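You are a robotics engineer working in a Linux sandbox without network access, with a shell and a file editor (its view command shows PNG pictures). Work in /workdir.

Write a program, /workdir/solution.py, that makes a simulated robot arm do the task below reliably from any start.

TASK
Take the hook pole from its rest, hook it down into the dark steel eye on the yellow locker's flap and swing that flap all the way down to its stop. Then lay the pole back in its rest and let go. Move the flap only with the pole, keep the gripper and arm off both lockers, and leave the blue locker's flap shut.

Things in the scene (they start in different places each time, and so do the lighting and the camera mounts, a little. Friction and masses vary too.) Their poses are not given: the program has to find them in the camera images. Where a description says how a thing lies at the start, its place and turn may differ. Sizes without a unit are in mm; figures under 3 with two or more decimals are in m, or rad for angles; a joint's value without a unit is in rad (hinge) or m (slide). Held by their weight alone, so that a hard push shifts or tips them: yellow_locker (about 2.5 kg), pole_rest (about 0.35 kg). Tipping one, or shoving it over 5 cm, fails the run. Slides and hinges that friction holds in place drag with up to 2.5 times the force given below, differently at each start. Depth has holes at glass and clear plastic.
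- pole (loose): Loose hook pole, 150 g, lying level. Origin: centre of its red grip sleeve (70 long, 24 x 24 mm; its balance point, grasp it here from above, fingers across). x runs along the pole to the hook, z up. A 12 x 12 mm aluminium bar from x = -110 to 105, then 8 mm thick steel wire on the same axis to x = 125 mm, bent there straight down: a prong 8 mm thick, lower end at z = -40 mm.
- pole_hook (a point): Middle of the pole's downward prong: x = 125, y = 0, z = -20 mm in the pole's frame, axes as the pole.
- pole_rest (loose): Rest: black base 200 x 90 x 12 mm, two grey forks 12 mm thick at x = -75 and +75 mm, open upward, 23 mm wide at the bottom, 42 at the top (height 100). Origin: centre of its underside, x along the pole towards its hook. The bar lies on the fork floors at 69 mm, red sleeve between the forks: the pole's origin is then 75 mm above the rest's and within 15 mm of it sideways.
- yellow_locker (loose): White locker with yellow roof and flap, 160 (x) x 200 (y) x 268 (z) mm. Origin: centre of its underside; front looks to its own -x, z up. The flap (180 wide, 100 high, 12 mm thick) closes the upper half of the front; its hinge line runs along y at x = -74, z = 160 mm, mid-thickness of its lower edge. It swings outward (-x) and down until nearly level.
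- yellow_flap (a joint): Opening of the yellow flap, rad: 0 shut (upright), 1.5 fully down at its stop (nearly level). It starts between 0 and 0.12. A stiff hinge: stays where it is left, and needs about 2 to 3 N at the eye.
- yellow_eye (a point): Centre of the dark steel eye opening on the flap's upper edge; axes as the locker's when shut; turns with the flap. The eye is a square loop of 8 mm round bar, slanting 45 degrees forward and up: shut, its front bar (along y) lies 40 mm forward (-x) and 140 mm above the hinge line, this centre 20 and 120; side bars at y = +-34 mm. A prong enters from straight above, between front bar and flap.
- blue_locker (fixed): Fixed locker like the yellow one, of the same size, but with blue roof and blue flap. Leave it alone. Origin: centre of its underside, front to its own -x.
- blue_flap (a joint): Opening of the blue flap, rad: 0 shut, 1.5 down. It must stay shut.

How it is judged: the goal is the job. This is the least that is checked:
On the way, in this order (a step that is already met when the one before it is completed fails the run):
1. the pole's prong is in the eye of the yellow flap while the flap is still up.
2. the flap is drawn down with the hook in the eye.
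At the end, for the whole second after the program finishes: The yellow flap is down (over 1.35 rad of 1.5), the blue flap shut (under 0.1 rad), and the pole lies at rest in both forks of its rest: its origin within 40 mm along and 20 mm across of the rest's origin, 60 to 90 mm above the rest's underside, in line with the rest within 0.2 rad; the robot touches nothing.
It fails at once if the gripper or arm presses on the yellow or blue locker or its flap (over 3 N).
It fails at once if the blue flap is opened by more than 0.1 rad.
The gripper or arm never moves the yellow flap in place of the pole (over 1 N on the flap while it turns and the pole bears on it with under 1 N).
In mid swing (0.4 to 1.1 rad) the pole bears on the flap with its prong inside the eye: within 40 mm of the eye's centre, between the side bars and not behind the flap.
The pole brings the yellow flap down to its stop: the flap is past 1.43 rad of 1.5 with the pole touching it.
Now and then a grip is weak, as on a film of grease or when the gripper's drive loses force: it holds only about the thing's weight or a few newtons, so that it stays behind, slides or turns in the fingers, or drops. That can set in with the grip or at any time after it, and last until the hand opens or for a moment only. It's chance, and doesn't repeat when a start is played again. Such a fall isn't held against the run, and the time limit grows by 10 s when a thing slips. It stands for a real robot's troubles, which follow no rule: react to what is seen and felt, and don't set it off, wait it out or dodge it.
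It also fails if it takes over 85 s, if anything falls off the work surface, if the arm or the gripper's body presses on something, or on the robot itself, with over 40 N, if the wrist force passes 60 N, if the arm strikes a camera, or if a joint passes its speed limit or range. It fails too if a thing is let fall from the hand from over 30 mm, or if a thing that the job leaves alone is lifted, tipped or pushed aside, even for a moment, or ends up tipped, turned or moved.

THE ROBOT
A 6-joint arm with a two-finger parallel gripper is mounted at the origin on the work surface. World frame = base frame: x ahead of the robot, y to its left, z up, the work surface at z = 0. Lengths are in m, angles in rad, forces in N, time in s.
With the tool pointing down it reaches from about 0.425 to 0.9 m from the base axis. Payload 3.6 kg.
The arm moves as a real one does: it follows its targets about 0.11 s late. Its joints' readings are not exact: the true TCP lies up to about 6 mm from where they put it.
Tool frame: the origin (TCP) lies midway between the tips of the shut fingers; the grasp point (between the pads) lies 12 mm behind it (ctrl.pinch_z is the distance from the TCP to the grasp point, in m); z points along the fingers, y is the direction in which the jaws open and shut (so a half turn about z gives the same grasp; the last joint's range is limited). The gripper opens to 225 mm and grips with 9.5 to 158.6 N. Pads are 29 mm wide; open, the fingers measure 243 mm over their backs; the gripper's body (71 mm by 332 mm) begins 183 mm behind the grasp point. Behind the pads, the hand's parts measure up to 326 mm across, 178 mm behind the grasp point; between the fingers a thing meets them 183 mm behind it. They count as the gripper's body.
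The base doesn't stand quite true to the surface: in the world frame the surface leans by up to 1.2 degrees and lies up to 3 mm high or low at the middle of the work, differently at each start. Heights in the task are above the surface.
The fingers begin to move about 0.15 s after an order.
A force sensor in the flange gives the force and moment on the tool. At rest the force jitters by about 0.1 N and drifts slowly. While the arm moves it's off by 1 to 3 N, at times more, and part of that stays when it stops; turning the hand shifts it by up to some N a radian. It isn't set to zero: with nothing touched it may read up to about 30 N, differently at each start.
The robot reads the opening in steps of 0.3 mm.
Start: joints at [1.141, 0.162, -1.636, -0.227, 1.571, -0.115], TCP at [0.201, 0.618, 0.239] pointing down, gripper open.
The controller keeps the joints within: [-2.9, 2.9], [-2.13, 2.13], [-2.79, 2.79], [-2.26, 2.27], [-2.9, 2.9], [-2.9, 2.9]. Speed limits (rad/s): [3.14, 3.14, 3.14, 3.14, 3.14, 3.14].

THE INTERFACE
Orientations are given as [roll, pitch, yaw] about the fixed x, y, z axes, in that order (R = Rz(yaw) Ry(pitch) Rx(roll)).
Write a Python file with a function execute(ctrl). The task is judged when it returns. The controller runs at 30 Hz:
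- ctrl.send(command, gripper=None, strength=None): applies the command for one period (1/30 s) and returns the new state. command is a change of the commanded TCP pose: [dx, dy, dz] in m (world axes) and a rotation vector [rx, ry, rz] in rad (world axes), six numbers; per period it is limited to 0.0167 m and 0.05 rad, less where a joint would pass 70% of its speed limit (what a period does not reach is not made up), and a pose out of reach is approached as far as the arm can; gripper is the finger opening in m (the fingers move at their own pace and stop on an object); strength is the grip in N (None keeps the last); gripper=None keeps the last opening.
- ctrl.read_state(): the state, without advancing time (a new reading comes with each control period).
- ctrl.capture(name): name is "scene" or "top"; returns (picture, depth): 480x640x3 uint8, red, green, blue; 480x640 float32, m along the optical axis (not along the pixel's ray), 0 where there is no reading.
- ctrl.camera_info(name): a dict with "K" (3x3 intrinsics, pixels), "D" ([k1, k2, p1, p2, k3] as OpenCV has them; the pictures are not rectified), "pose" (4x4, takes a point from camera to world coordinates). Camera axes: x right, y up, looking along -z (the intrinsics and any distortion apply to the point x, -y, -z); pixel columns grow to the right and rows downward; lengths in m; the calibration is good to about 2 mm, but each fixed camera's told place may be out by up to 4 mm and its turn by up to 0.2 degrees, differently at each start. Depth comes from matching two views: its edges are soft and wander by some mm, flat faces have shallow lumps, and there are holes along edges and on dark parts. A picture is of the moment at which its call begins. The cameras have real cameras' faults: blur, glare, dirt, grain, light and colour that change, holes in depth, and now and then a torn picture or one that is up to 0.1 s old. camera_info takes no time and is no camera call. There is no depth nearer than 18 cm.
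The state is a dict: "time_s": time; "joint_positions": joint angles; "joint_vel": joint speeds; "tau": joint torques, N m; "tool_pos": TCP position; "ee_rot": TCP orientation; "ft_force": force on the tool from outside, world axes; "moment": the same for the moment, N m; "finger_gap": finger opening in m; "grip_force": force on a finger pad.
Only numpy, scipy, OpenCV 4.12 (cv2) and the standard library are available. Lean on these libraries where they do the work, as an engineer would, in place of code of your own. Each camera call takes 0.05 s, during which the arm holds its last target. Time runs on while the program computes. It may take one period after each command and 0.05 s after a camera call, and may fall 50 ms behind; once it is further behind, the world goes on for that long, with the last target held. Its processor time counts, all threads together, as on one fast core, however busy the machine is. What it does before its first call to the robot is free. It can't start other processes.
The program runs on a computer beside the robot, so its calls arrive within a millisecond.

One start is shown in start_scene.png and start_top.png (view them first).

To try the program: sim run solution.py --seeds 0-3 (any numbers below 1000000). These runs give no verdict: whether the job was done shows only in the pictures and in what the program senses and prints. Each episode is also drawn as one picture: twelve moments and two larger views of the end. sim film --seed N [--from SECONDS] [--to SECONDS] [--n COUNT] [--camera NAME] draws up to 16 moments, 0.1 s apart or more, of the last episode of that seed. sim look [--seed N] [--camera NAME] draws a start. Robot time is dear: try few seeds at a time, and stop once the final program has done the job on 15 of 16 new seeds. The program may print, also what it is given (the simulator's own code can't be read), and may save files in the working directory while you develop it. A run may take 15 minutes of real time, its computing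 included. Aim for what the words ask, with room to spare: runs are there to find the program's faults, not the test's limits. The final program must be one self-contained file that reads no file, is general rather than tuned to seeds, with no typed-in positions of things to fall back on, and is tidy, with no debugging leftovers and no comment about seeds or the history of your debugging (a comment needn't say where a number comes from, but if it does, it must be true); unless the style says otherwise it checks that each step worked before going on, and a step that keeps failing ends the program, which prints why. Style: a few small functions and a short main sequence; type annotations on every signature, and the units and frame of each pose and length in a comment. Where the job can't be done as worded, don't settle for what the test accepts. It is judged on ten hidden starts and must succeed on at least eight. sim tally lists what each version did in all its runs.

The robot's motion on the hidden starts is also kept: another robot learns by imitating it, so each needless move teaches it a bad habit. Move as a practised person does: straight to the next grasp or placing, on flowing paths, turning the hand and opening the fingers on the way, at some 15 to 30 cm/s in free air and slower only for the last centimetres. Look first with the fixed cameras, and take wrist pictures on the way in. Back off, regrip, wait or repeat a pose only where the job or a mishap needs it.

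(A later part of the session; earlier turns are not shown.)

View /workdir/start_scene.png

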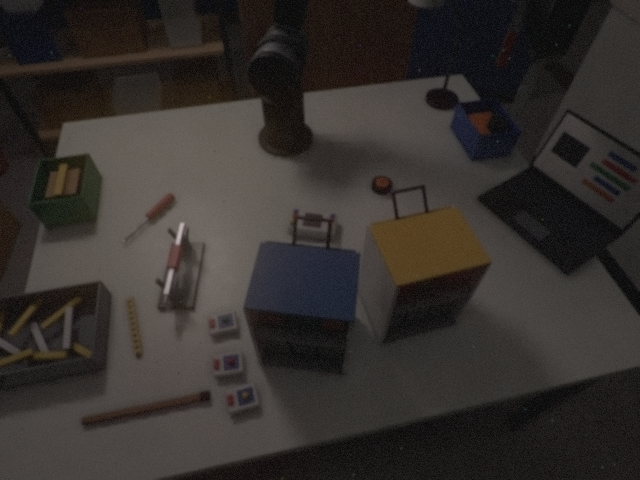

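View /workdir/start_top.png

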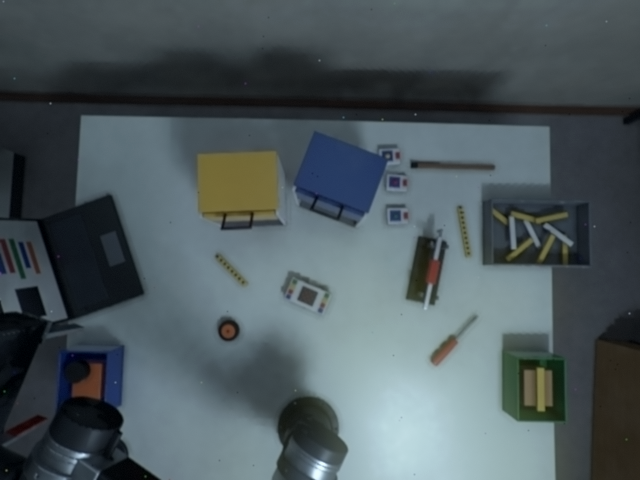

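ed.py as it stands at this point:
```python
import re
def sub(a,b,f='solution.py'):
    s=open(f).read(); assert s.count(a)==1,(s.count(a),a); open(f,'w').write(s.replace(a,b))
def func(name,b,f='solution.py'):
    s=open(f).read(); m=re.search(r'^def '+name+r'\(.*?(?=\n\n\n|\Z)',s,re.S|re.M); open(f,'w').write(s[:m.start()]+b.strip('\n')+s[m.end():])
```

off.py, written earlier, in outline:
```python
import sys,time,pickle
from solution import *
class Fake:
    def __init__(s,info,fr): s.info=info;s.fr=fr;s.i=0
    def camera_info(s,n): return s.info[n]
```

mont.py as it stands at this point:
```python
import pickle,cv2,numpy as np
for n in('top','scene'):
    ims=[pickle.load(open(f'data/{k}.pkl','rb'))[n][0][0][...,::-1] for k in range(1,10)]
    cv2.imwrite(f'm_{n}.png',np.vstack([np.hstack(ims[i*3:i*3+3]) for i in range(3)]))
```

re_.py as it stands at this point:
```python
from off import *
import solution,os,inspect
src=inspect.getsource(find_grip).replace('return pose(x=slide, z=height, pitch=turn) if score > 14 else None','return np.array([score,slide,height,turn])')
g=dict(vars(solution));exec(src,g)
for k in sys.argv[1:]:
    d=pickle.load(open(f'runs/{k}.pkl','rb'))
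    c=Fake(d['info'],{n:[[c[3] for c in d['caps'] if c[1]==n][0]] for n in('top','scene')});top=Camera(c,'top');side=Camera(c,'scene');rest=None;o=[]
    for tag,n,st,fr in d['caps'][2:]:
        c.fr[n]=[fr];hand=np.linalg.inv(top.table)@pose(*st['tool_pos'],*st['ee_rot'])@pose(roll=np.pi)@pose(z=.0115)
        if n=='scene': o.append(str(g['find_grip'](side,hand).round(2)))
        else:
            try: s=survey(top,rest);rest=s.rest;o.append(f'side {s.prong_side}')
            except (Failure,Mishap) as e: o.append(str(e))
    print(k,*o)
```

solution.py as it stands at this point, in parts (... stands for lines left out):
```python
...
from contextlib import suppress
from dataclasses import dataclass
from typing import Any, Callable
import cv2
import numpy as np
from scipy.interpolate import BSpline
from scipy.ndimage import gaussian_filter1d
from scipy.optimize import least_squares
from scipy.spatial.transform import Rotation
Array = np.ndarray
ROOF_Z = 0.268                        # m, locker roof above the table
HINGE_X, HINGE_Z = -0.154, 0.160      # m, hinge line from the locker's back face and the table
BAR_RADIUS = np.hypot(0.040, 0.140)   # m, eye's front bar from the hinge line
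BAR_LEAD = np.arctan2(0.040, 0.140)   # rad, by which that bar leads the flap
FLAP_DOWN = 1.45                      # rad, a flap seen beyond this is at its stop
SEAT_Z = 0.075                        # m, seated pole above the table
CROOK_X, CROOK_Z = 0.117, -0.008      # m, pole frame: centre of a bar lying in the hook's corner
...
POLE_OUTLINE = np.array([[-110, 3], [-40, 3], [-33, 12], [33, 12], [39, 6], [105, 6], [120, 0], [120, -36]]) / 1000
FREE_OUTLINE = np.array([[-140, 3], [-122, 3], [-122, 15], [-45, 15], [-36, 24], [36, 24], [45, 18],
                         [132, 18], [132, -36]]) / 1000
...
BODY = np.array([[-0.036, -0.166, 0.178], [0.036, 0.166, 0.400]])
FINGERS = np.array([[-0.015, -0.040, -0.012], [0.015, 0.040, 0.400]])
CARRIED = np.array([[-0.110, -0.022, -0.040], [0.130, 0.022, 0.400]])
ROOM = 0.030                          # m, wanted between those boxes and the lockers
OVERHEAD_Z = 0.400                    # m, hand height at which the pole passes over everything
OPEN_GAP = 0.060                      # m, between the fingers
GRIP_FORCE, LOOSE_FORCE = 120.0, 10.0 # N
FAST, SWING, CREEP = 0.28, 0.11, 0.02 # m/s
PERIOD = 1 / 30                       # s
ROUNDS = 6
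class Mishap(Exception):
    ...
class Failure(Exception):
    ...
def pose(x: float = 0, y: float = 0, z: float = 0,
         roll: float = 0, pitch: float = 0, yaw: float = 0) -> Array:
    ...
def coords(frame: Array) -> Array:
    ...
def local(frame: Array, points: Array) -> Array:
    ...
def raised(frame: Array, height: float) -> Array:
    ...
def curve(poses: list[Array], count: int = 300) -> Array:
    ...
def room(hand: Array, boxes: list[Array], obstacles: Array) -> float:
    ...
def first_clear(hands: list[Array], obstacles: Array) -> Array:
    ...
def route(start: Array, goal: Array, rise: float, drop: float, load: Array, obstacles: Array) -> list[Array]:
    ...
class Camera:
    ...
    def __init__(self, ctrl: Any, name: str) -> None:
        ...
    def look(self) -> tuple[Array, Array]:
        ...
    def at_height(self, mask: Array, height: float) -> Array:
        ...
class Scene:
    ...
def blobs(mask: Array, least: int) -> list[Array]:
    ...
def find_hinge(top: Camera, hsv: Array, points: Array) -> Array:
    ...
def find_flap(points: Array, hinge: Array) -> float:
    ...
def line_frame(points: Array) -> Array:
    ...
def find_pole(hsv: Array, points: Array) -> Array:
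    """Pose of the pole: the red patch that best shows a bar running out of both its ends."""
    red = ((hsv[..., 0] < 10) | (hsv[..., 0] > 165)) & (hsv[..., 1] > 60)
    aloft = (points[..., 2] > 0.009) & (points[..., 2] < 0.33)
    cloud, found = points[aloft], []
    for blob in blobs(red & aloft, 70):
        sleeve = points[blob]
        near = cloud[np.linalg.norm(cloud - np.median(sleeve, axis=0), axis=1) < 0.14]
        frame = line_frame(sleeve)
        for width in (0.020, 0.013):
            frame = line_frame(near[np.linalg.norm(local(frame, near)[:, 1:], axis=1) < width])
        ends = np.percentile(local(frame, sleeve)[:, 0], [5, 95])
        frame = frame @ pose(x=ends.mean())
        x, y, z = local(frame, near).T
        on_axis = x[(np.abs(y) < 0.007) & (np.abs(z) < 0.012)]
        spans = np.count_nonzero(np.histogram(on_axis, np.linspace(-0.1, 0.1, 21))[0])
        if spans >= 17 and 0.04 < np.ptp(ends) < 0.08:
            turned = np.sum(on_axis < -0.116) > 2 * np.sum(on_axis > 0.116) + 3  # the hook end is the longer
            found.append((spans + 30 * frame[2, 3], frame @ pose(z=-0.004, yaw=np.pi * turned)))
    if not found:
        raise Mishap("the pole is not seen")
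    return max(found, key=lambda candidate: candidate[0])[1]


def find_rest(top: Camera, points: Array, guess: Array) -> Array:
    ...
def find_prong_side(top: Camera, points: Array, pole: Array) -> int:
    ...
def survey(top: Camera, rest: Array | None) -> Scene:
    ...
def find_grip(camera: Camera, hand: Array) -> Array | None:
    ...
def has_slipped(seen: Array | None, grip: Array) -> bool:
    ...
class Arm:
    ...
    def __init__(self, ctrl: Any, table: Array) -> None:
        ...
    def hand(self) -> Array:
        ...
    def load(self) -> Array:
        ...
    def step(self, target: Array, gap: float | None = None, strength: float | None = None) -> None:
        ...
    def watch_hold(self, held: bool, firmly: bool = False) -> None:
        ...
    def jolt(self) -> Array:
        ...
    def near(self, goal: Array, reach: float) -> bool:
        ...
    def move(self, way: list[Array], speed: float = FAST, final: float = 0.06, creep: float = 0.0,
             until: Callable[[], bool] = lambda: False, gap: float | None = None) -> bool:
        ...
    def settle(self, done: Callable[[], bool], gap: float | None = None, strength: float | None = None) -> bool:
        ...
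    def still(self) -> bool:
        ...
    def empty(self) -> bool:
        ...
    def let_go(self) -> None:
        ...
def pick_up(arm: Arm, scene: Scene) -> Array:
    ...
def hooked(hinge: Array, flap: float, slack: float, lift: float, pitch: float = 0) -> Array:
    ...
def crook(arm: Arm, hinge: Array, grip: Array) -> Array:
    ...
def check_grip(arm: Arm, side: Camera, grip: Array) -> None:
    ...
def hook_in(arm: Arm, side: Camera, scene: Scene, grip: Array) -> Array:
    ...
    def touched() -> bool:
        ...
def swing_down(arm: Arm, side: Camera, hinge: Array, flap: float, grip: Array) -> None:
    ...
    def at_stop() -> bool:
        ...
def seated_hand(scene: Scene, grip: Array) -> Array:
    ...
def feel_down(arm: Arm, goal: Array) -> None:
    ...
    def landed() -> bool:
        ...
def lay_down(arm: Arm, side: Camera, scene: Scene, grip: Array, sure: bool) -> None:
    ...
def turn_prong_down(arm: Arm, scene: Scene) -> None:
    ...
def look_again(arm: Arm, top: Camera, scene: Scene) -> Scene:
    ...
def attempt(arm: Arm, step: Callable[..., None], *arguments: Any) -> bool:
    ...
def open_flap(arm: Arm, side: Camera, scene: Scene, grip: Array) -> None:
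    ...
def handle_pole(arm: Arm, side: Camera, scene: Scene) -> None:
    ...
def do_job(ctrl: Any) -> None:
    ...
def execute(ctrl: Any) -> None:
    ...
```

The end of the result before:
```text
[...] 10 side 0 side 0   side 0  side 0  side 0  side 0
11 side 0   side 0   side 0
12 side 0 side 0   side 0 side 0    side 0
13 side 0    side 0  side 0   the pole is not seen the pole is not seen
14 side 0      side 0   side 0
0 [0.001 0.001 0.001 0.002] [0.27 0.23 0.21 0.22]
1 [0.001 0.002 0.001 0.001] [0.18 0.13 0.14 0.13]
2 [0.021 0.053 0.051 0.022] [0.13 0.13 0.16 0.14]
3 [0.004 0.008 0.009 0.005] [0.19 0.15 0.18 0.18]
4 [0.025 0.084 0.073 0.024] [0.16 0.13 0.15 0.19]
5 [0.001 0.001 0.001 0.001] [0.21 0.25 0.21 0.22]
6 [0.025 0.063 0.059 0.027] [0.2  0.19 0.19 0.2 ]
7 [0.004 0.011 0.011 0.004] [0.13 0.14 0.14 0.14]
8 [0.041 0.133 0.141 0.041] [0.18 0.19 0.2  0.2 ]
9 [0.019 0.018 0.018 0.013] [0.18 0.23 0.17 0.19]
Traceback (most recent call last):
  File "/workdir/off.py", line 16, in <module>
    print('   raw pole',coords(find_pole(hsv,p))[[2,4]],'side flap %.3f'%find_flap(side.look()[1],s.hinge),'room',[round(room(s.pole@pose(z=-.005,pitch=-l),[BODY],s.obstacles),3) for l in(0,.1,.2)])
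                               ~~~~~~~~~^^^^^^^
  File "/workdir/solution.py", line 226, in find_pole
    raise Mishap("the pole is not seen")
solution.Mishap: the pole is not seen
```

```bash
cd /workdir; python3 - <<'E'
from ed import *
sub('''        sleeve = points[blob]
''','''        sleeve = points[blob]
        sleeve = sleeve[np.abs(sleeve[:, 2] - np.percentile(sleeve[:, 2], 50, method="higher")) < 0.02]  # no smears
''')
E
python3 re_.py 1 2 3 5 6 7 8 9 10 11 12 13 14 | sed 's/\[[^]]*\]//g'
cat > dbg.py <<'E'
from off import *
import inspect,solution,glob
src=inspect.getsource(find_pole).replace("        if spans >=","        LOG.append((spans,round(float(np.ptp(ends)),3),round(float(frame[2,3]),3),len(sleeve),int(np.sum(on_axis<-.116)),int(np.sum(on_axis>.116)),round(coords(frame)[4],2)))\n        if spans >=")
g=dict(vars(solution));LOG=g['LOG']=[];exec(src,g)
def go(name,info,frs):
    c=Fake(info,{'top':frs[:1]});top=Camera(c,'top')
    for f in frs:
        c.fr['top']=[f];LOG.clear()
        try:g['find_pole'](*top.look())
        except Mishap: print('MISS',end='')
        print(name,[tuple(map(float,l)) for l in LOG if l[0]>8])
for k in range(10):
    d=pickle.load(open(f'data/{k}.pkl','rb'));go(k,{'top':d['top_info']},d['top'][:2])
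for k in map(int,sys.argv[1:]):
    d=pickle.load(open(f'runs/{k}.pkl','rb'));go(f'r{k}',d['info'],[c[3] for c in d['caps'] if c[1]=='top'][2:])
E
python3 dbg.py 1 2 3 5 6 7 8 9 12 13 14
```

```text
1 side 0   side 0
2 side 0   side 0
3 side 0    side 0
5 side 0   side 0
6 side 0   side 0
7 side 0   side 0
8 side 0     side 0
9 side 0 side 0   side 0
10 side 0 side 0   side 0  side 0  side 0  side 0
11 side 0   side 0   side 0
12 side 0 side 0   side 0 side 0    side 0
13 side 0    side 0  side 0   side 1 side 0
14 side 0      side 0   side 0
0 [(20.0, 0.06, 0.08, 188.0, 0.0, 3.0, 0.02), (15.0, 0.081, 0.021, 222.0, 0.0, 10.0, 0.08), (10.0, 0.031, 0.3, 77.0, 0.0, 0.0, 1.3), (20.0, 0.072, 0.152, 111.0, 79.0, 0.0, 0.06)]
0 [(20.0, 0.058, 0.08, 187.0, 0.0, 4.0, 0.02), (15.0, 0.08, 0.022, 229.0, 0.0, 5.0, 0.09), (10.0, 0.034, 0.306, 90.0, 0.0, 0.0, 1.32), (20.0, 0.072, 0.153, 111.0, 78.0, 0.0, 0.06)]
1 [(20.0, 0.061, 0.079, 178.0, 0.0, 5.0, 0.03), (15.0, 0.082, 0.021, 224.0, 0.0, 11.0, 0.08), (10.0, 0.033, 0.291, 87.0, 0.0, 0.0, 1.49), (20.0, 0.055, 0.152, 74.0, 68.0, 0.0, 0.04)]
1 [(20.0, 0.058, 0.08, 183.0, 0.0, 4.0, 0.01), (15.0, 0.083, 0.021, 228.0, 0.0, 5.0, -0.01), (11.0, 0.035, 0.288, 74.0, 0.0, 0.0, 1.52), (20.0, 0.067, 0.155, 86.0, 73.0, 0.0, 0.01)]
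2 [(20.0, 0.061, 0.081, 213.0, 0.0, 1.0, 0.01), (11.0, 0.036, 0.288, 130.0, 0.0, 0.0, 1.42), (15.0, 0.086, 0.021, 255.0, 0.0, 3.0, 0.08), (13.0, 0.05, 0.074, 97.0, 0.0, 0.0, -0.15), (20.0, 0.047, 0.15, 74.0, 64.0, 0.0, 0.08)]
2 [(20.0, 0.062, 0.081, 223.0, 0.0, 1.0, 0.03), (11.0, 0.036, 0.286, 123.0, 0.0, 0.0, 1.38), (15.0, 0.085, 0.021, 248.0, 0.0, 9.0, 0.07), (20.0, 0.073, 0.151, 118.0, 58.0, 0.0, 0.06), (17.0, 0.041, 0.06, 50.0, 0.0, 0.0, 0.5)]
3 [(20.0, 0.062, 0.081, 194.0, 0.0, 0.0, -0.04), (16.0, 0.084, 0.02, 232.0, 0.0, 7.0, 0.07), (9.0, 0.035, 0.301, 91.0, 0.0, 0.0, 1.32), (20.0, 0.065, 0.152, 90.0, 52.0, 0.0, -0.05)]
3 [(20.0, 0.062, 0.081, 198.0, 0.0, 2.0, -0.01), (15.0, 0.084, 0.019, 225.0, 0.0, 9.0, 0.06), (10.0, 0.038, 0.302, 105.0, 0.0, 0.0, 1.32), (20.0, 0.057, 0.155, 72.0, 45.0, 0.0, 0.05)]
4 [(20.0, 0.06, 0.078, 185.0, 0.0, 1.0, 0.0), (15.0, 0.085, 0.021, 249.0, 0.0, 15.0, 0.08), (11.0, 0.034, 0.296, 103.0, 0.0, 0.0, 1.51), (20.0, 0.077, 0.154, 123.0, 63.0, 0.0, -0.05), (14.0, 0.043, 0.073, 102.0, 0.0, 0.0, -0.21)]
4 [(20.0, 0.064, 0.078, 198.0, 0.0, 3.0, -0.01), (16.0, 0.083, 0.022, 250.0, 0.0, 9.0, 0.08), (10.0, 0.035, 0.285, 109.0, 0.0, 0.0, 1.42), (14.0, 0.046, 0.073, 101.0, 0.0, 0.0, -0.18), (20.0, 0.063, 0.156, 103.0, 33.0, 2.0, -0.0)]
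5 [(15.0, 0.063, 0.074, 263.0, 0.0, 0.0, 0.03), (20.0, 0.057, 0.081, 178.0, 0.0, 0.0, -0.03), (15.0, 0.081, 0.022, 215.0, 0.0, 11.0, 0.08)]
5 [(16.0, 0.067, 0.074, 264.0, 0.0, 0.0, -0.02), (20.0, 0.059, 0.082, 173.0, 0.0, 0.0, -0.03), (14.0, 0.081, 0.022, 220.0, 0.0, 18.0, 0.08)]
6 [(20.0, 0.063, 0.08, 206.0, 0.0, 1.0, -0.01), (12.0, 0.034, 0.29, 130.0, 0.0, 0.0, 1.52), (15.0, 0.088, 0.021, 270.0, 0.0, 17.0, 0.07), (13.0, 0.092, 0.073, 224.0, 0.0, 0.0, -0.04), (20.0, 0.084, 0.155, 199.0, 65.0, 0.0, 0.04), (16.0, 0.071, 0.078, 102.0, 0.0, 0.0, -0.43), (14.0, 0.029, 0.036, 98.0, 0.0, 0.0, -0.0), (20.0, 0.048, 0.083, 97.0, 54.0, 42.0, 0.07)]
6 [(20.0, 0.062, 0.08, 170.0, 0.0, 0.0, -0.01), (11.0, 0.035, 0.294, 155.0, 0.0, 0.0, 1.49), (14.0, 0.091, 0.072, 266.0, 0.0, 0.0, -0.05), (15.0, 0.09, 0.021, 272.0, 0.0, 16.0, 0.07), (20.0, 0.085, 0.156, 202.0, 70.0, 0.0, 0.08), (20.0, 0.072, 0.08, 148.0, 59.0, 15.0, 0.06), (16.0, 0.042, 0.072, 74.0, 0.0, 0.0, -0.45), (14.0, 0.03, 0.035, 107.0, 0.0, 0.0, -0.02)]
7 [(20.0, 0.063, 0.08, 218.0, 0.0, 2.0, -0.0), (15.0, 0.085, 0.022, 276.0, 0.0, 19.0, 0.07), (20.0, 0.077, 0.156, 153.0, 65.0, 0.0, -0.02)]
7 [(20.0, 0.063, 0.081, 205.0, 0.0, 1.0, 0.01), (15.0, 0.086, 0.021, 281.0, 0.0, 3.0, 0.07), (20.0, 0.079, 0.156, 157.0, 63.0, 0.0, 0.02), (9.0, 0.036, 0.307, 118.0, 0.0, 0.0, 1.29)]
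8 [(20.0, 0.063, 0.079, 197.0, 0.0, 2.0, 0.0), (14.0, 0.081, 0.02, 208.0, 0.0, 7.0, 0.07), (10.0, 0.038, 0.285, 85.0, 0.0, 0.0, -1.36), (20.0, 0.082, 0.15, 183.0, 52.0, 0.0, 0.09), (13.0, 0.046, 0.074, 88.0, 0.0, 0.0, -0.23)]
8 [(20.0, 0.062, 0.079, 198.0, 0.0, 1.0, 0.01), (11.0, 0.034, 0.289, 110.0, 0.0, 0.0, -1.43), (15.0, 0.081, 0.02, 222.0, 0.0, 8.0, 0.06), (20.0, 0.081, 0.149, 175.0, 65.0, 0.0, 0.06), (16.0, 0.039, 0.073, 79.0, 0.0, 0.0, -0.14), (12.0, 0.055, 0.071, 76.0, 0.0, 0.0, -0.03)]
9 [(20.0, 0.061, 0.081, 176.0, 0.0, 0.0, -0.0), (16.0, 0.082, 0.021, 225.0, 0.0, 12.0, 0.09)]
9 [(20.0, 0.06, 0.08, 185.0, 0.0, 2.0, 0.0), (15.0, 0.081, 0.02, 225.0, 0.0, 6.0, 0.06)]
r1 [(20.0, 0.062, 0.08, 208.0, 0.0, 1.0, 0.04), (20.0, 0.078, 0.153, 132.0, 57.0, 0.0, 0.07)]
r2 [(18.0, 0.062, 0.081, 199.0, 0.0, 5.0, 0.03), (20.0, 0.065, 0.153, 89.0, 61.0, 0.0, -0.09)]
r3 [(16.0, 0.085, 0.024, 225.0, 0.0, 0.0, -0.01), (18.0, 0.062, 0.081, 172.0, 0.0, 5.0, 0.02), (20.0, 0.079, 0.154, 132.0, 60.0, 0.0, 0.09), (14.0, 0.062, 0.073, 106.0, 0.0, 3.0, -0.03), (12.0, 0.04, 0.071, 95.0, 0.0, 0.0, -0.18), (16.0, 0.047, 0.076, 65.0, 0.0, 0.0, -0.36)]
r5 [(20.0, 0.063, 0.08, 189.0, 0.0, 2.0, 0.01), (20.0, 0.082, 0.149, 172.0, 62.0, 0.0, 0.09), (16.0, 0.07, 0.071, 101.0, 0.0, 0.0, -0.08)]
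r6 [(18.0, 0.062, 0.081, 187.0, 0.0, 6.0, 0.07), (16.0, 0.084, 0.022, 234.0, 0.0, 0.0, 0.03), (15.0, 0.086, 0.073, 183.0, 0.0, 0.0, 0.02), (20.0, 0.08, 0.154, 133.0, 61.0, 0.0, 0.08), (13.0, 0.047, 0.071, 109.0, 0.0, 0.0, -0.25)]
r7 [(20.0, 0.061, 0.08, 204.0, 0.0, 3.0, -0.0), (20.0, 0.06, 0.156, 85.0, 65.0, 0.0, 0.05)]
r8 [(17.0, 0.081, 0.075, 482.0, 1.0, 0.0, -0.0), (20.0, 0.058, 0.081, 182.0, 0.0, 0.0, -0.01)]
r9 [(20.0, 0.067, 0.081, 188.0, 0.0, 1.0, -0.0), (15.0, 0.087, 0.021, 276.0, 0.0, 13.0, 0.08), (14.0, 0.092, 0.073, 240.0, 0.0, 0.0, 0.01), (17.0, 0.086, 0.081, 110.0, 5.0, 0.0, -0.42), (20.0, 0.085, 0.154, 193.0, 75.0, 0.0, 0.02), (20.0, 0.058, 0.079, 82.0, 40.0, 17.0, 0.13)]
r9 [(20.0, 0.062, 0.081, 201.0, 0.0, 1.0, 0.0), (14.0, 0.093, 0.073, 248.0, 0.0, 0.0, -0.08), (11.0, 0.052, 0.023, 213.0, 0.0, 0.0, 0.11), (20.0, 0.086, 0.155, 193.0, 76.0, 0.0, 0.11), (20.0, 0.081, 0.079, 158.0, 45.0, 0.0, 0.02), (18.0, 0.05, 0.07, 71.0, 0.0, 0.0, -0.42), (14.0, 0.027, 0.036, 76.0, 0.0, 0.0, -0.01)]
r12 [(14.0, 0.084, 0.021, 284.0, 0.0, 4.0, 0.06), (20.0, 0.064, 0.017, 198.0, 0.0, 11.0, 0.01), (20.0, 0.079, 0.159, 155.0, 72.0, 0.0, -0.05)]
r12 [(20.0, 0.063, 0.08, 214.0, 0.0, 0.0, 0.0), (15.0, 0.086, 0.022, 270.0, 0.0, 8.0, 0.07), (20.0, 0.08, 0.154, 156.0, 77.0, 0.0, 0.04)]
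r12 [(20.0, 0.066, 0.08, 210.0, 0.0, 4.0, 0.0), (15.0, 0.083, 0.022, 282.0, 0.0, 11.0, 0.09), (20.0, 0.075, 0.15, 141.0, 70.0, 0.0, 0.06)]
r12 [(20.0, 0.065, 0.081, 230.0, 0.0, 3.0, 0.01), (20.0, 0.078, 0.156, 155.0, 70.0, 0.0, -0.02)]
r13 [(15.0, 0.082, 0.021, 240.0, 0.0, 8.0, 0.08), (20.0, 0.056, 0.018, 164.0, 0.0, 6.0, 0.0)]
r13 [(16.0, 0.082, 0.02, 224.0, 0.0, 7.0, 0.07), (20.0, 0.056, 0.017, 157.0, 0.0, 12.0, 0.01), (20.0, 0.059, 0.085, 78.0, 58.0, 16.0, 0.05)]
r13 [(15.0, 0.082, 0.02, 226.0, 0.0, 10.0, 0.08), (20.0, 0.058, 0.079, 173.0, 0.0, 5.0, 0.03)]
r13 [(18.0, 0.06, 0.081, 189.0, 0.0, 0.0, -0.01), (14.0, 0.082, 0.02, 227.0, 0.0, 6.0, 0.07)]
r14 [(20.0, 0.061, 0.08, 211.0, 0.0, 2.0, -0.0), (15.0, 0.084, 0.022, 253.0, 0.0, 5.0, 0.08), (20.0, 0.049, 0.151, 88.0, 46.0, 17.0, -0.01), (16.0, 0.052, 0.068, 74.0, 0.0, 3.0, 0.33)]
r14 [(19.0, 0.063, 0.083, 208.0, 0.0, 0.0, -0.07), (20.0, 0.047, 0.151, 73.0, 55.0, 0.0, 0.08), (15.0, 0.042, 0.068, 62.0, 0.0, 0.0, 0.29)]
```

```bash
cd /workdir; python3 - <<'E'
from ed import *
sub('''        spans = np.count_nonzero(np.histogram(on_axis, np.linspace(-0.1, 0.1, 21))[0])
        if spans >= 17 and 0.04 < np.ptp(ends) < 0.08:''','''        flanks = x[(np.abs(np.abs(y) - 0.028) < 0.008) & (np.abs(z) < 0.007)]
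        spans, flanked = (np.sum(np.histogram(part, np.linspace(-0.1, 0.1, 21))[0] >= least)
                          for part, least in ((on_axis, 1), (flanks, 3)))  # cm of its length
        if spans >= 17 and flanked <= 7 and 0.045 < np.ptp(ends) < 0.077:''')
sub('spans + 30 * frame[2, 3]','spans - flanked')
sub('blobs(red & aloft, 70)','blobs(red & aloft, 100)')
sub('the red patch that best shows a bar running out of both its ends','the red patch that best shows a thin, free bar running out of both its ends')
sub("LOG.append((spans,round(float(np.ptp(ends)),3),round(float(frame[2,3]),3),len(sleeve),int(np.sum(on_axis<-.116)),int(np.sum(on_axis>.116)),round(coords(frame)[4],2)))","LOG.append((spans,flanked,round(float(np.ptp(ends)),3),round(float(frame[2,3]),3),len(sleeve)))",'dbg.py')
sub("l[0]>8","l[0]>15",'dbg.py')
E
python3 dbg.py 1 2 3 5 6 7 8 9 12 13 14;python3 re_.py 10 12 13 | sed 's/\[[^]]*\]//g'
```

```text
0 [(20.0, 2.0, 0.06, 0.08, 188.0), (20.0, 0.0, 0.072, 0.152, 111.0)]
0 [(20.0, 3.0, 0.058, 0.08, 187.0), (20.0, 0.0, 0.072, 0.153, 111.0)]
1 [(20.0, 3.0, 0.061, 0.079, 178.0)]
1 [(20.0, 2.0, 0.058, 0.08, 183.0)]
2 [(20.0, 2.0, 0.061, 0.081, 213.0)]
2 [(20.0, 3.0, 0.062, 0.081, 223.0), (20.0, 0.0, 0.073, 0.151, 118.0)]
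3 [(20.0, 3.0, 0.062, 0.081, 194.0), (16.0, 0.0, 0.084, 0.02, 232.0)]
3 [(20.0, 3.0, 0.062, 0.081, 198.0)]
4 [(20.0, 1.0, 0.06, 0.078, 185.0), (20.0, 0.0, 0.077, 0.154, 123.0)]
4 [(20.0, 1.0, 0.064, 0.078, 198.0), (16.0, 0.0, 0.083, 0.022, 250.0), (20.0, 0.0, 0.063, 0.156, 103.0)]
5 [(20.0, 2.0, 0.057, 0.081, 178.0)]
5 [(16.0, 11.0, 0.067, 0.074, 264.0), (20.0, 2.0, 0.059, 0.082, 173.0)]
6 [(20.0, 3.0, 0.063, 0.08, 206.0), (20.0, 0.0, 0.084, 0.155, 199.0), (16.0, 10.0, 0.071, 0.078, 102.0)]
6 [(20.0, 2.0, 0.062, 0.08, 170.0), (20.0, 0.0, 0.085, 0.156, 202.0), (20.0, 0.0, 0.072, 0.08, 148.0), (16.0, 10.0, 0.042, 0.072, 74.0)]
7 [(20.0, 2.0, 0.063, 0.08, 218.0), (20.0, 0.0, 0.077, 0.156, 153.0)]
7 [(20.0, 2.0, 0.063, 0.081, 205.0), (20.0, 0.0, 0.079, 0.156, 157.0)]
8 [(20.0, 3.0, 0.063, 0.079, 197.0), (20.0, 0.0, 0.082, 0.15, 183.0)]
8 [(20.0, 4.0, 0.062, 0.079, 198.0), (20.0, 0.0, 0.081, 0.149, 175.0)]
9 [(20.0, 2.0, 0.061, 0.081, 176.0), (16.0, 0.0, 0.082, 0.021, 225.0)]
9 [(20.0, 3.0, 0.06, 0.08, 185.0)]
r1 [(20.0, 3.0, 0.062, 0.08, 208.0), (20.0, 0.0, 0.078, 0.153, 132.0)]
r2 [(18.0, 2.0, 0.062, 0.081, 199.0)]
r3 [(16.0, 0.0, 0.085, 0.024, 225.0), (18.0, 0.0, 0.062, 0.081, 172.0), (20.0, 0.0, 0.079, 0.154, 132.0)]
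r5 [(20.0, 2.0, 0.063, 0.08, 189.0), (20.0, 0.0, 0.082, 0.149, 172.0), (16.0, 16.0, 0.07, 0.071, 101.0)]
r6 [(18.0, 0.0, 0.062, 0.081, 187.0), (16.0, 0.0, 0.084, 0.022, 234.0), (20.0, 0.0, 0.08, 0.154, 133.0)]
r7 [(20.0, 3.0, 0.061, 0.08, 204.0)]
r8 [(17.0, 15.0, 0.081, 0.075, 482.0), (20.0, 2.0, 0.058, 0.081, 182.0)]
r9 [(20.0, 4.0, 0.067, 0.081, 188.0), (17.0, 12.0, 0.086, 0.081, 110.0), (20.0, 0.0, 0.085, 0.154, 193.0)]
r9 [(20.0, 3.0, 0.062, 0.081, 201.0), (20.0, 0.0, 0.086, 0.155, 193.0), (20.0, 0.0, 0.081, 0.079, 158.0), (18.0, 16.0, 0.05, 0.07, 71.0)]
r12 [(20.0, 0.0, 0.064, 0.017, 198.0), (20.0, 0.0, 0.079, 0.159, 155.0)]
r12 [(20.0, 3.0, 0.063, 0.08, 214.0), (20.0, 0.0, 0.08, 0.154, 156.0)]
r12 [(20.0, 4.0, 0.066, 0.08, 210.0), (20.0, 0.0, 0.075, 0.15, 141.0)]
r12 [(20.0, 4.0, 0.065, 0.081, 230.0), (20.0, 0.0, 0.078, 0.156, 155.0)]
r13 [(20.0, 0.0, 0.056, 0.018, 164.0)]
r13 [(16.0, 0.0, 0.082, 0.02, 224.0), (20.0, 0.0, 0.056, 0.017, 157.0)]
r13 [(20.0, 2.0, 0.058, 0.079, 173.0)]
r13 [(18.0, 3.0, 0.06, 0.081, 189.0)]
r14 [(20.0, 4.0, 0.061, 0.08, 211.0)]
r14 [(19.0, 2.0, 0.063, 0.083, 208.0)]
10 side 0 side 0   side -1  side -1  side -1  side 0
12 side 0 side 0   side -1 side 0    side 0
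13 side 0    side 0  side 0   side 1 side 0
```

```bash
cd /workdir; python3 - <<'E'
from ed import *
sub("(np.abs(z) < 0.007)]","(z > -0.007)]")
sub("flanked <= 7","flanked <= 10")
E
python3 dbg.py 1 2 3 5 6 7 8 9 10 12 13 14;python3 re_.py 10 12 13 | sed 's/\[[^]]*\]//g'
```

```text
0 [(20.0, 2.0, 0.06, 0.08, 188.0), (20.0, 0.0, 0.072, 0.152, 111.0)]
0 [(20.0, 3.0, 0.058, 0.08, 187.0), (20.0, 0.0, 0.072, 0.153, 111.0)]
1 [(20.0, 4.0, 0.061, 0.079, 178.0)]
1 [(20.0, 3.0, 0.058, 0.08, 183.0)]
2 [(20.0, 2.0, 0.061, 0.081, 213.0)]
2 [(20.0, 4.0, 0.062, 0.081, 223.0), (20.0, 0.0, 0.073, 0.151, 118.0)]
3 [(20.0, 4.0, 0.062, 0.081, 194.0), (16.0, 0.0, 0.084, 0.02, 232.0)]
3 [(20.0, 4.0, 0.062, 0.081, 198.0)]
4 [(20.0, 2.0, 0.06, 0.078, 185.0), (20.0, 12.0, 0.077, 0.154, 123.0)]
4 [(20.0, 2.0, 0.064, 0.078, 198.0), (16.0, 0.0, 0.083, 0.022, 250.0), (20.0, 8.0, 0.063, 0.156, 103.0)]
5 [(20.0, 2.0, 0.057, 0.081, 178.0)]
5 [(16.0, 16.0, 0.067, 0.074, 264.0), (20.0, 2.0, 0.059, 0.082, 173.0)]
6 [(20.0, 4.0, 0.063, 0.08, 206.0), (20.0, 2.0, 0.084, 0.155, 199.0), (16.0, 13.0, 0.071, 0.078, 102.0)]
6 [(20.0, 2.0, 0.062, 0.08, 170.0), (20.0, 0.0, 0.085, 0.156, 202.0), (20.0, 20.0, 0.072, 0.08, 148.0), (16.0, 12.0, 0.042, 0.072, 74.0)]
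7 [(20.0, 2.0, 0.063, 0.08, 218.0), (20.0, 11.0, 0.077, 0.156, 153.0)]
7 [(20.0, 2.0, 0.063, 0.081, 205.0), (20.0, 7.0, 0.079, 0.156, 157.0)]
8 [(20.0, 3.0, 0.063, 0.079, 197.0), (20.0, 0.0, 0.082, 0.15, 183.0)]
8 [(20.0, 4.0, 0.062, 0.079, 198.0), (20.0, 0.0, 0.081, 0.149, 175.0)]
9 [(20.0, 2.0, 0.061, 0.081, 176.0), (16.0, 0.0, 0.082, 0.021, 225.0)]
9 [(20.0, 3.0, 0.06, 0.08, 185.0)]
r1 [(20.0, 4.0, 0.062, 0.08, 208.0), (20.0, 0.0, 0.078, 0.153, 132.0)]
r2 [(18.0, 2.0, 0.062, 0.081, 199.0)]
r3 [(16.0, 0.0, 0.085, 0.024, 225.0), (18.0, 0.0, 0.062, 0.081, 172.0), (20.0, 9.0, 0.079, 0.154, 132.0)]
r5 [(20.0, 4.0, 0.063, 0.08, 189.0), (20.0, 0.0, 0.082, 0.149, 172.0), (16.0, 18.0, 0.07, 0.071, 101.0)]
r6 [(18.0, 0.0, 0.062, 0.081, 187.0), (16.0, 1.0, 0.084, 0.022, 234.0), (20.0, 13.0, 0.08, 0.154, 133.0)]
r7 [(20.0, 4.0, 0.061, 0.08, 204.0)]
r8 [(17.0, 16.0, 0.081, 0.075, 482.0), (20.0, 2.0, 0.058, 0.081, 182.0)]
r9 [(20.0, 4.0, 0.067, 0.081, 188.0), (17.0, 15.0, 0.086, 0.081, 110.0), (20.0, 1.0, 0.085, 0.154, 193.0)]
r9 [(20.0, 3.0, 0.062, 0.081, 201.0), (20.0, 0.0, 0.086, 0.155, 193.0), (20.0, 20.0, 0.081, 0.079, 158.0), (18.0, 17.0, 0.05, 0.07, 71.0)]
r10 [(20.0, 0.0, 0.064, 0.017, 191.0), (20.0, 4.0, 0.08, 0.157, 154.0)]
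r10 [(20.0, 4.0, 0.063, 0.08, 229.0), (20.0, 7.0, 0.08, 0.156, 155.0)]
r10 [(20.0, 2.0, 0.066, 0.08, 223.0), (20.0, 8.0, 0.079, 0.154, 156.0)]
r10 [(20.0, 2.0, 0.064, 0.08, 222.0), (20.0, 11.0, 0.078, 0.155, 155.0)]
r10 [(20.0, 4.0, 0.061, 0.08, 228.0), (20.0, 3.0, 0.061, 0.157, 116.0)]
r12 [(20.0, 0.0, 0.064, 0.017, 198.0), (20.0, 10.0, 0.079, 0.159, 155.0)]
r12 [(20.0, 3.0, 0.063, 0.08, 214.0), (20.0, 5.0, 0.08, 0.154, 156.0)]
r12 [(20.0, 4.0, 0.066, 0.08, 210.0), (20.0, 6.0, 0.075, 0.15, 141.0)]
r12 [(20.0, 4.0, 0.065, 0.081, 230.0), (20.0, 4.0, 0.078, 0.156, 155.0)]
r13 [(20.0, 0.0, 0.056, 0.018, 164.0)]
r13 [(16.0, 0.0, 0.082, 0.02, 224.0), (20.0, 0.0, 0.056, 0.017, 157.0)]
r13 [(20.0, 3.0, 0.058, 0.079, 173.0)]
r13 [(18.0, 3.0, 0.06, 0.081, 189.0)]
r14 [(20.0, 4.0, 0.061, 0.08, 211.0)]
r14 [(19.0, 2.0, 0.063, 0.083, 208.0)]
10 side 0 side 0   side -1  side -1  side -1  side 0
12 side 0 side 0   side -1 side 0    side 0
13 side 0    side 0  side 0   side 1 side 0
```

```bash
cd /workdir; python3 - <<'E'
from ed import *
sub("(np.abs(np.abs(y) - 0.028) < 0.008)","(np.abs(np.hypot(y, z) - 0.028) < 0.008)")
sub("len(sleeve)))","len(sleeve),*frame[:2,3].astype(float).round(2)))",'dbg.py')
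E
python3 dbg.py 1 2 3 5 6 7 8 9 10 12 13 14;python3 re_.py 10 12 13 | sed 's/\[[^]]*\]//g'
```

```text
0 [(20.0, 3.0, 0.06, 0.08, 188.0, 0.46, -0.32), (20.0, 12.0, 0.072, 0.152, 111.0, 0.5, 0.83)]
0 [(20.0, 3.0, 0.058, 0.08, 187.0, 0.46, -0.32), (20.0, 12.0, 0.072, 0.153, 111.0, 0.5, 0.83)]
1 [(20.0, 4.0, 0.061, 0.079, 178.0, 0.47, -0.38)]
1 [(20.0, 4.0, 0.058, 0.08, 183.0, 0.47, -0.38)]
2 [(20.0, 2.0, 0.061, 0.081, 213.0, 0.48, -0.3)]
2 [(20.0, 4.0, 0.062, 0.081, 223.0, 0.48, -0.3), (20.0, 15.0, 0.073, 0.151, 118.0, 0.5, 0.84)]
3 [(20.0, 4.0, 0.062, 0.081, 194.0, 0.53, -0.23), (16.0, 0.0, 0.084, 0.02, 232.0, 0.28, -0.39)]
3 [(20.0, 4.0, 0.062, 0.081, 198.0, 0.53, -0.23)]
4 [(20.0, 3.0, 0.06, 0.078, 185.0, 0.55, -0.23), (20.0, 20.0, 0.077, 0.154, 123.0, 0.49, 0.83)]
4 [(20.0, 2.0, 0.064, 0.078, 198.0, 0.55, -0.23), (16.0, 0.0, 0.083, 0.022, 250.0, 0.28, -0.4), (20.0, 20.0, 0.063, 0.156, 103.0, 0.49, 0.83)]
5 [(20.0, 2.0, 0.057, 0.081, 178.0, 0.4, -0.26)]
5 [(16.0, 17.0, 0.067, 0.074, 264.0, 0.14, 0.64), (20.0, 2.0, 0.059, 0.082, 173.0, 0.4, -0.26)]
6 [(20.0, 4.0, 0.063, 0.08, 206.0, 0.42, -0.3), (20.0, 15.0, 0.084, 0.155, 199.0, 0.49, 0.83), (16.0, 15.0, 0.071, 0.078, 102.0, 0.12, 0.66)]
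6 [(20.0, 2.0, 0.062, 0.08, 170.0, 0.42, -0.3), (20.0, 17.0, 0.085, 0.156, 202.0, 0.49, 0.83), (20.0, 20.0, 0.072, 0.08, 148.0, 0.48, 0.81), (16.0, 13.0, 0.042, 0.072, 74.0, 0.11, 0.67)]
7 [(20.0, 2.0, 0.063, 0.08, 218.0, 0.43, -0.43), (20.0, 20.0, 0.077, 0.156, 153.0, 0.49, 0.83)]
7 [(20.0, 2.0, 0.063, 0.081, 205.0, 0.43, -0.43), (20.0, 20.0, 0.079, 0.156, 157.0, 0.49, 0.83)]
8 [(20.0, 3.0, 0.063, 0.079, 197.0, 0.52, -0.23), (20.0, 10.0, 0.082, 0.15, 183.0, 0.5, 0.83)]
8 [(20.0, 4.0, 0.062, 0.079, 198.0, 0.51, -0.23), (20.0, 12.0, 0.081, 0.149, 175.0, 0.5, 0.83)]
9 [(20.0, 2.0, 0.061, 0.081, 176.0, 0.4, -0.22), (16.0, 0.0, 0.082, 0.021, 225.0, 0.27, -0.37)]
9 [(20.0, 3.0, 0.06, 0.08, 185.0, 0.4, -0.22)]
r1 [(20.0, 4.0, 0.062, 0.08, 208.0, 0.48, -0.3), (20.0, 14.0, 0.078, 0.153, 132.0, 0.5, 0.83)]
r2 [(18.0, 3.0, 0.062, 0.081, 199.0, 0.53, -0.24)]
r3 [(16.0, 0.0, 0.085, 0.024, 225.0, 0.28, -0.4), (18.0, 1.0, 0.062, 0.081, 172.0, 0.55, -0.23), (20.0, 20.0, 0.079, 0.154, 132.0, 0.49, 0.83)]
r5 [(20.0, 3.0, 0.063, 0.08, 189.0, 0.51, -0.23), (20.0, 11.0, 0.082, 0.149, 172.0, 0.5, 0.83), (16.0, 19.0, 0.07, 0.071, 101.0, 0.13, 0.61)]
r6 [(18.0, 1.0, 0.062, 0.081, 187.0, 0.55, -0.23), (16.0, 0.0, 0.084, 0.022, 234.0, 0.28, -0.4), (20.0, 20.0, 0.08, 0.154, 133.0, 0.49, 0.83)]
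r7 [(20.0, 4.0, 0.061, 0.08, 204.0, 0.47, -0.38)]
r8 [(17.0, 18.0, 0.081, 0.075, 482.0, 0.13, 0.64), (20.0, 2.0, 0.058, 0.081, 182.0, 0.4, -0.26)]
r9 [(20.0, 4.0, 0.067, 0.081, 188.0, 0.42, -0.3), (17.0, 16.0, 0.086, 0.081, 110.0, 0.13, 0.65), (20.0, 16.0, 0.085, 0.154, 193.0, 0.49, 0.83)]
r9 [(20.0, 3.0, 0.062, 0.081, 201.0, 0.42, -0.3), (20.0, 18.0, 0.086, 0.155, 193.0, 0.49, 0.83), (20.0, 19.0, 0.081, 0.079, 158.0, 0.49, 0.81), (18.0, 17.0, 0.05, 0.07, 71.0, 0.1, 0.67)]
r10 [(20.0, 0.0, 0.064, 0.017, 191.0, 0.42, -0.19), (20.0, 20.0, 0.08, 0.157, 154.0, 0.49, 0.83)]
r10 [(20.0, 4.0, 0.063, 0.08, 229.0, 0.43, -0.44), (20.0, 20.0, 0.08, 0.156, 155.0, 0.49, 0.83)]
r10 [(20.0, 2.0, 0.066, 0.08, 223.0, 0.43, -0.44), (20.0, 20.0, 0.079, 0.154, 156.0, 0.49, 0.83)]
r10 [(20.0, 2.0, 0.064, 0.08, 222.0, 0.44, -0.44), (20.0, 20.0, 0.078, 0.155, 155.0, 0.49, 0.83)]
r10 [(20.0, 4.0, 0.061, 0.08, 228.0, 0.43, -0.45), (20.0, 20.0, 0.061, 0.157, 116.0, 0.5, 0.84)]
r12 [(20.0, 0.0, 0.064, 0.017, 198.0, 0.42, -0.19), (20.0, 20.0, 0.079, 0.159, 155.0, 0.49, 0.83)]
r12 [(20.0, 3.0, 0.063, 0.08, 214.0, 0.43, -0.44), (20.0, 20.0, 0.08, 0.154, 156.0, 0.49, 0.83)]
r12 [(20.0, 4.0, 0.066, 0.08, 210.0, 0.43, -0.44), (20.0, 20.0, 0.075, 0.15, 141.0, 0.49, 0.83)]
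r12 [(20.0, 4.0, 0.065, 0.081, 230.0, 0.43, -0.44), (20.0, 20.0, 0.078, 0.156, 155.0, 0.49, 0.83)]
r13 [(20.0, 0.0, 0.056, 0.018, 164.0, 0.38, -0.13)]
r13 [(16.0, 0.0, 0.082, 0.02, 224.0, 0.27, -0.37), (20.0, 0.0, 0.056, 0.017, 157.0, 0.38, -0.13)]
r13 [(20.0, 3.0, 0.058, 0.079, 173.0, 0.39, -0.22)]
r13 [(18.0, 3.0, 0.06, 0.081, 189.0, 0.39, -0.21)]
r14 [(20.0, 4.0, 0.061, 0.08, 211.0, 0.49, -0.3)]
r14 [(19.0, 2.0, 0.063, 0.083, 208.0, 0.49, -0.31)]
10 side 0 side 0   side -1  side -1  side -1  side -1
12 side 0 side 0   side -1 side 0    side 0
13 side 0    side 0  side 0   side 1 side 0
```

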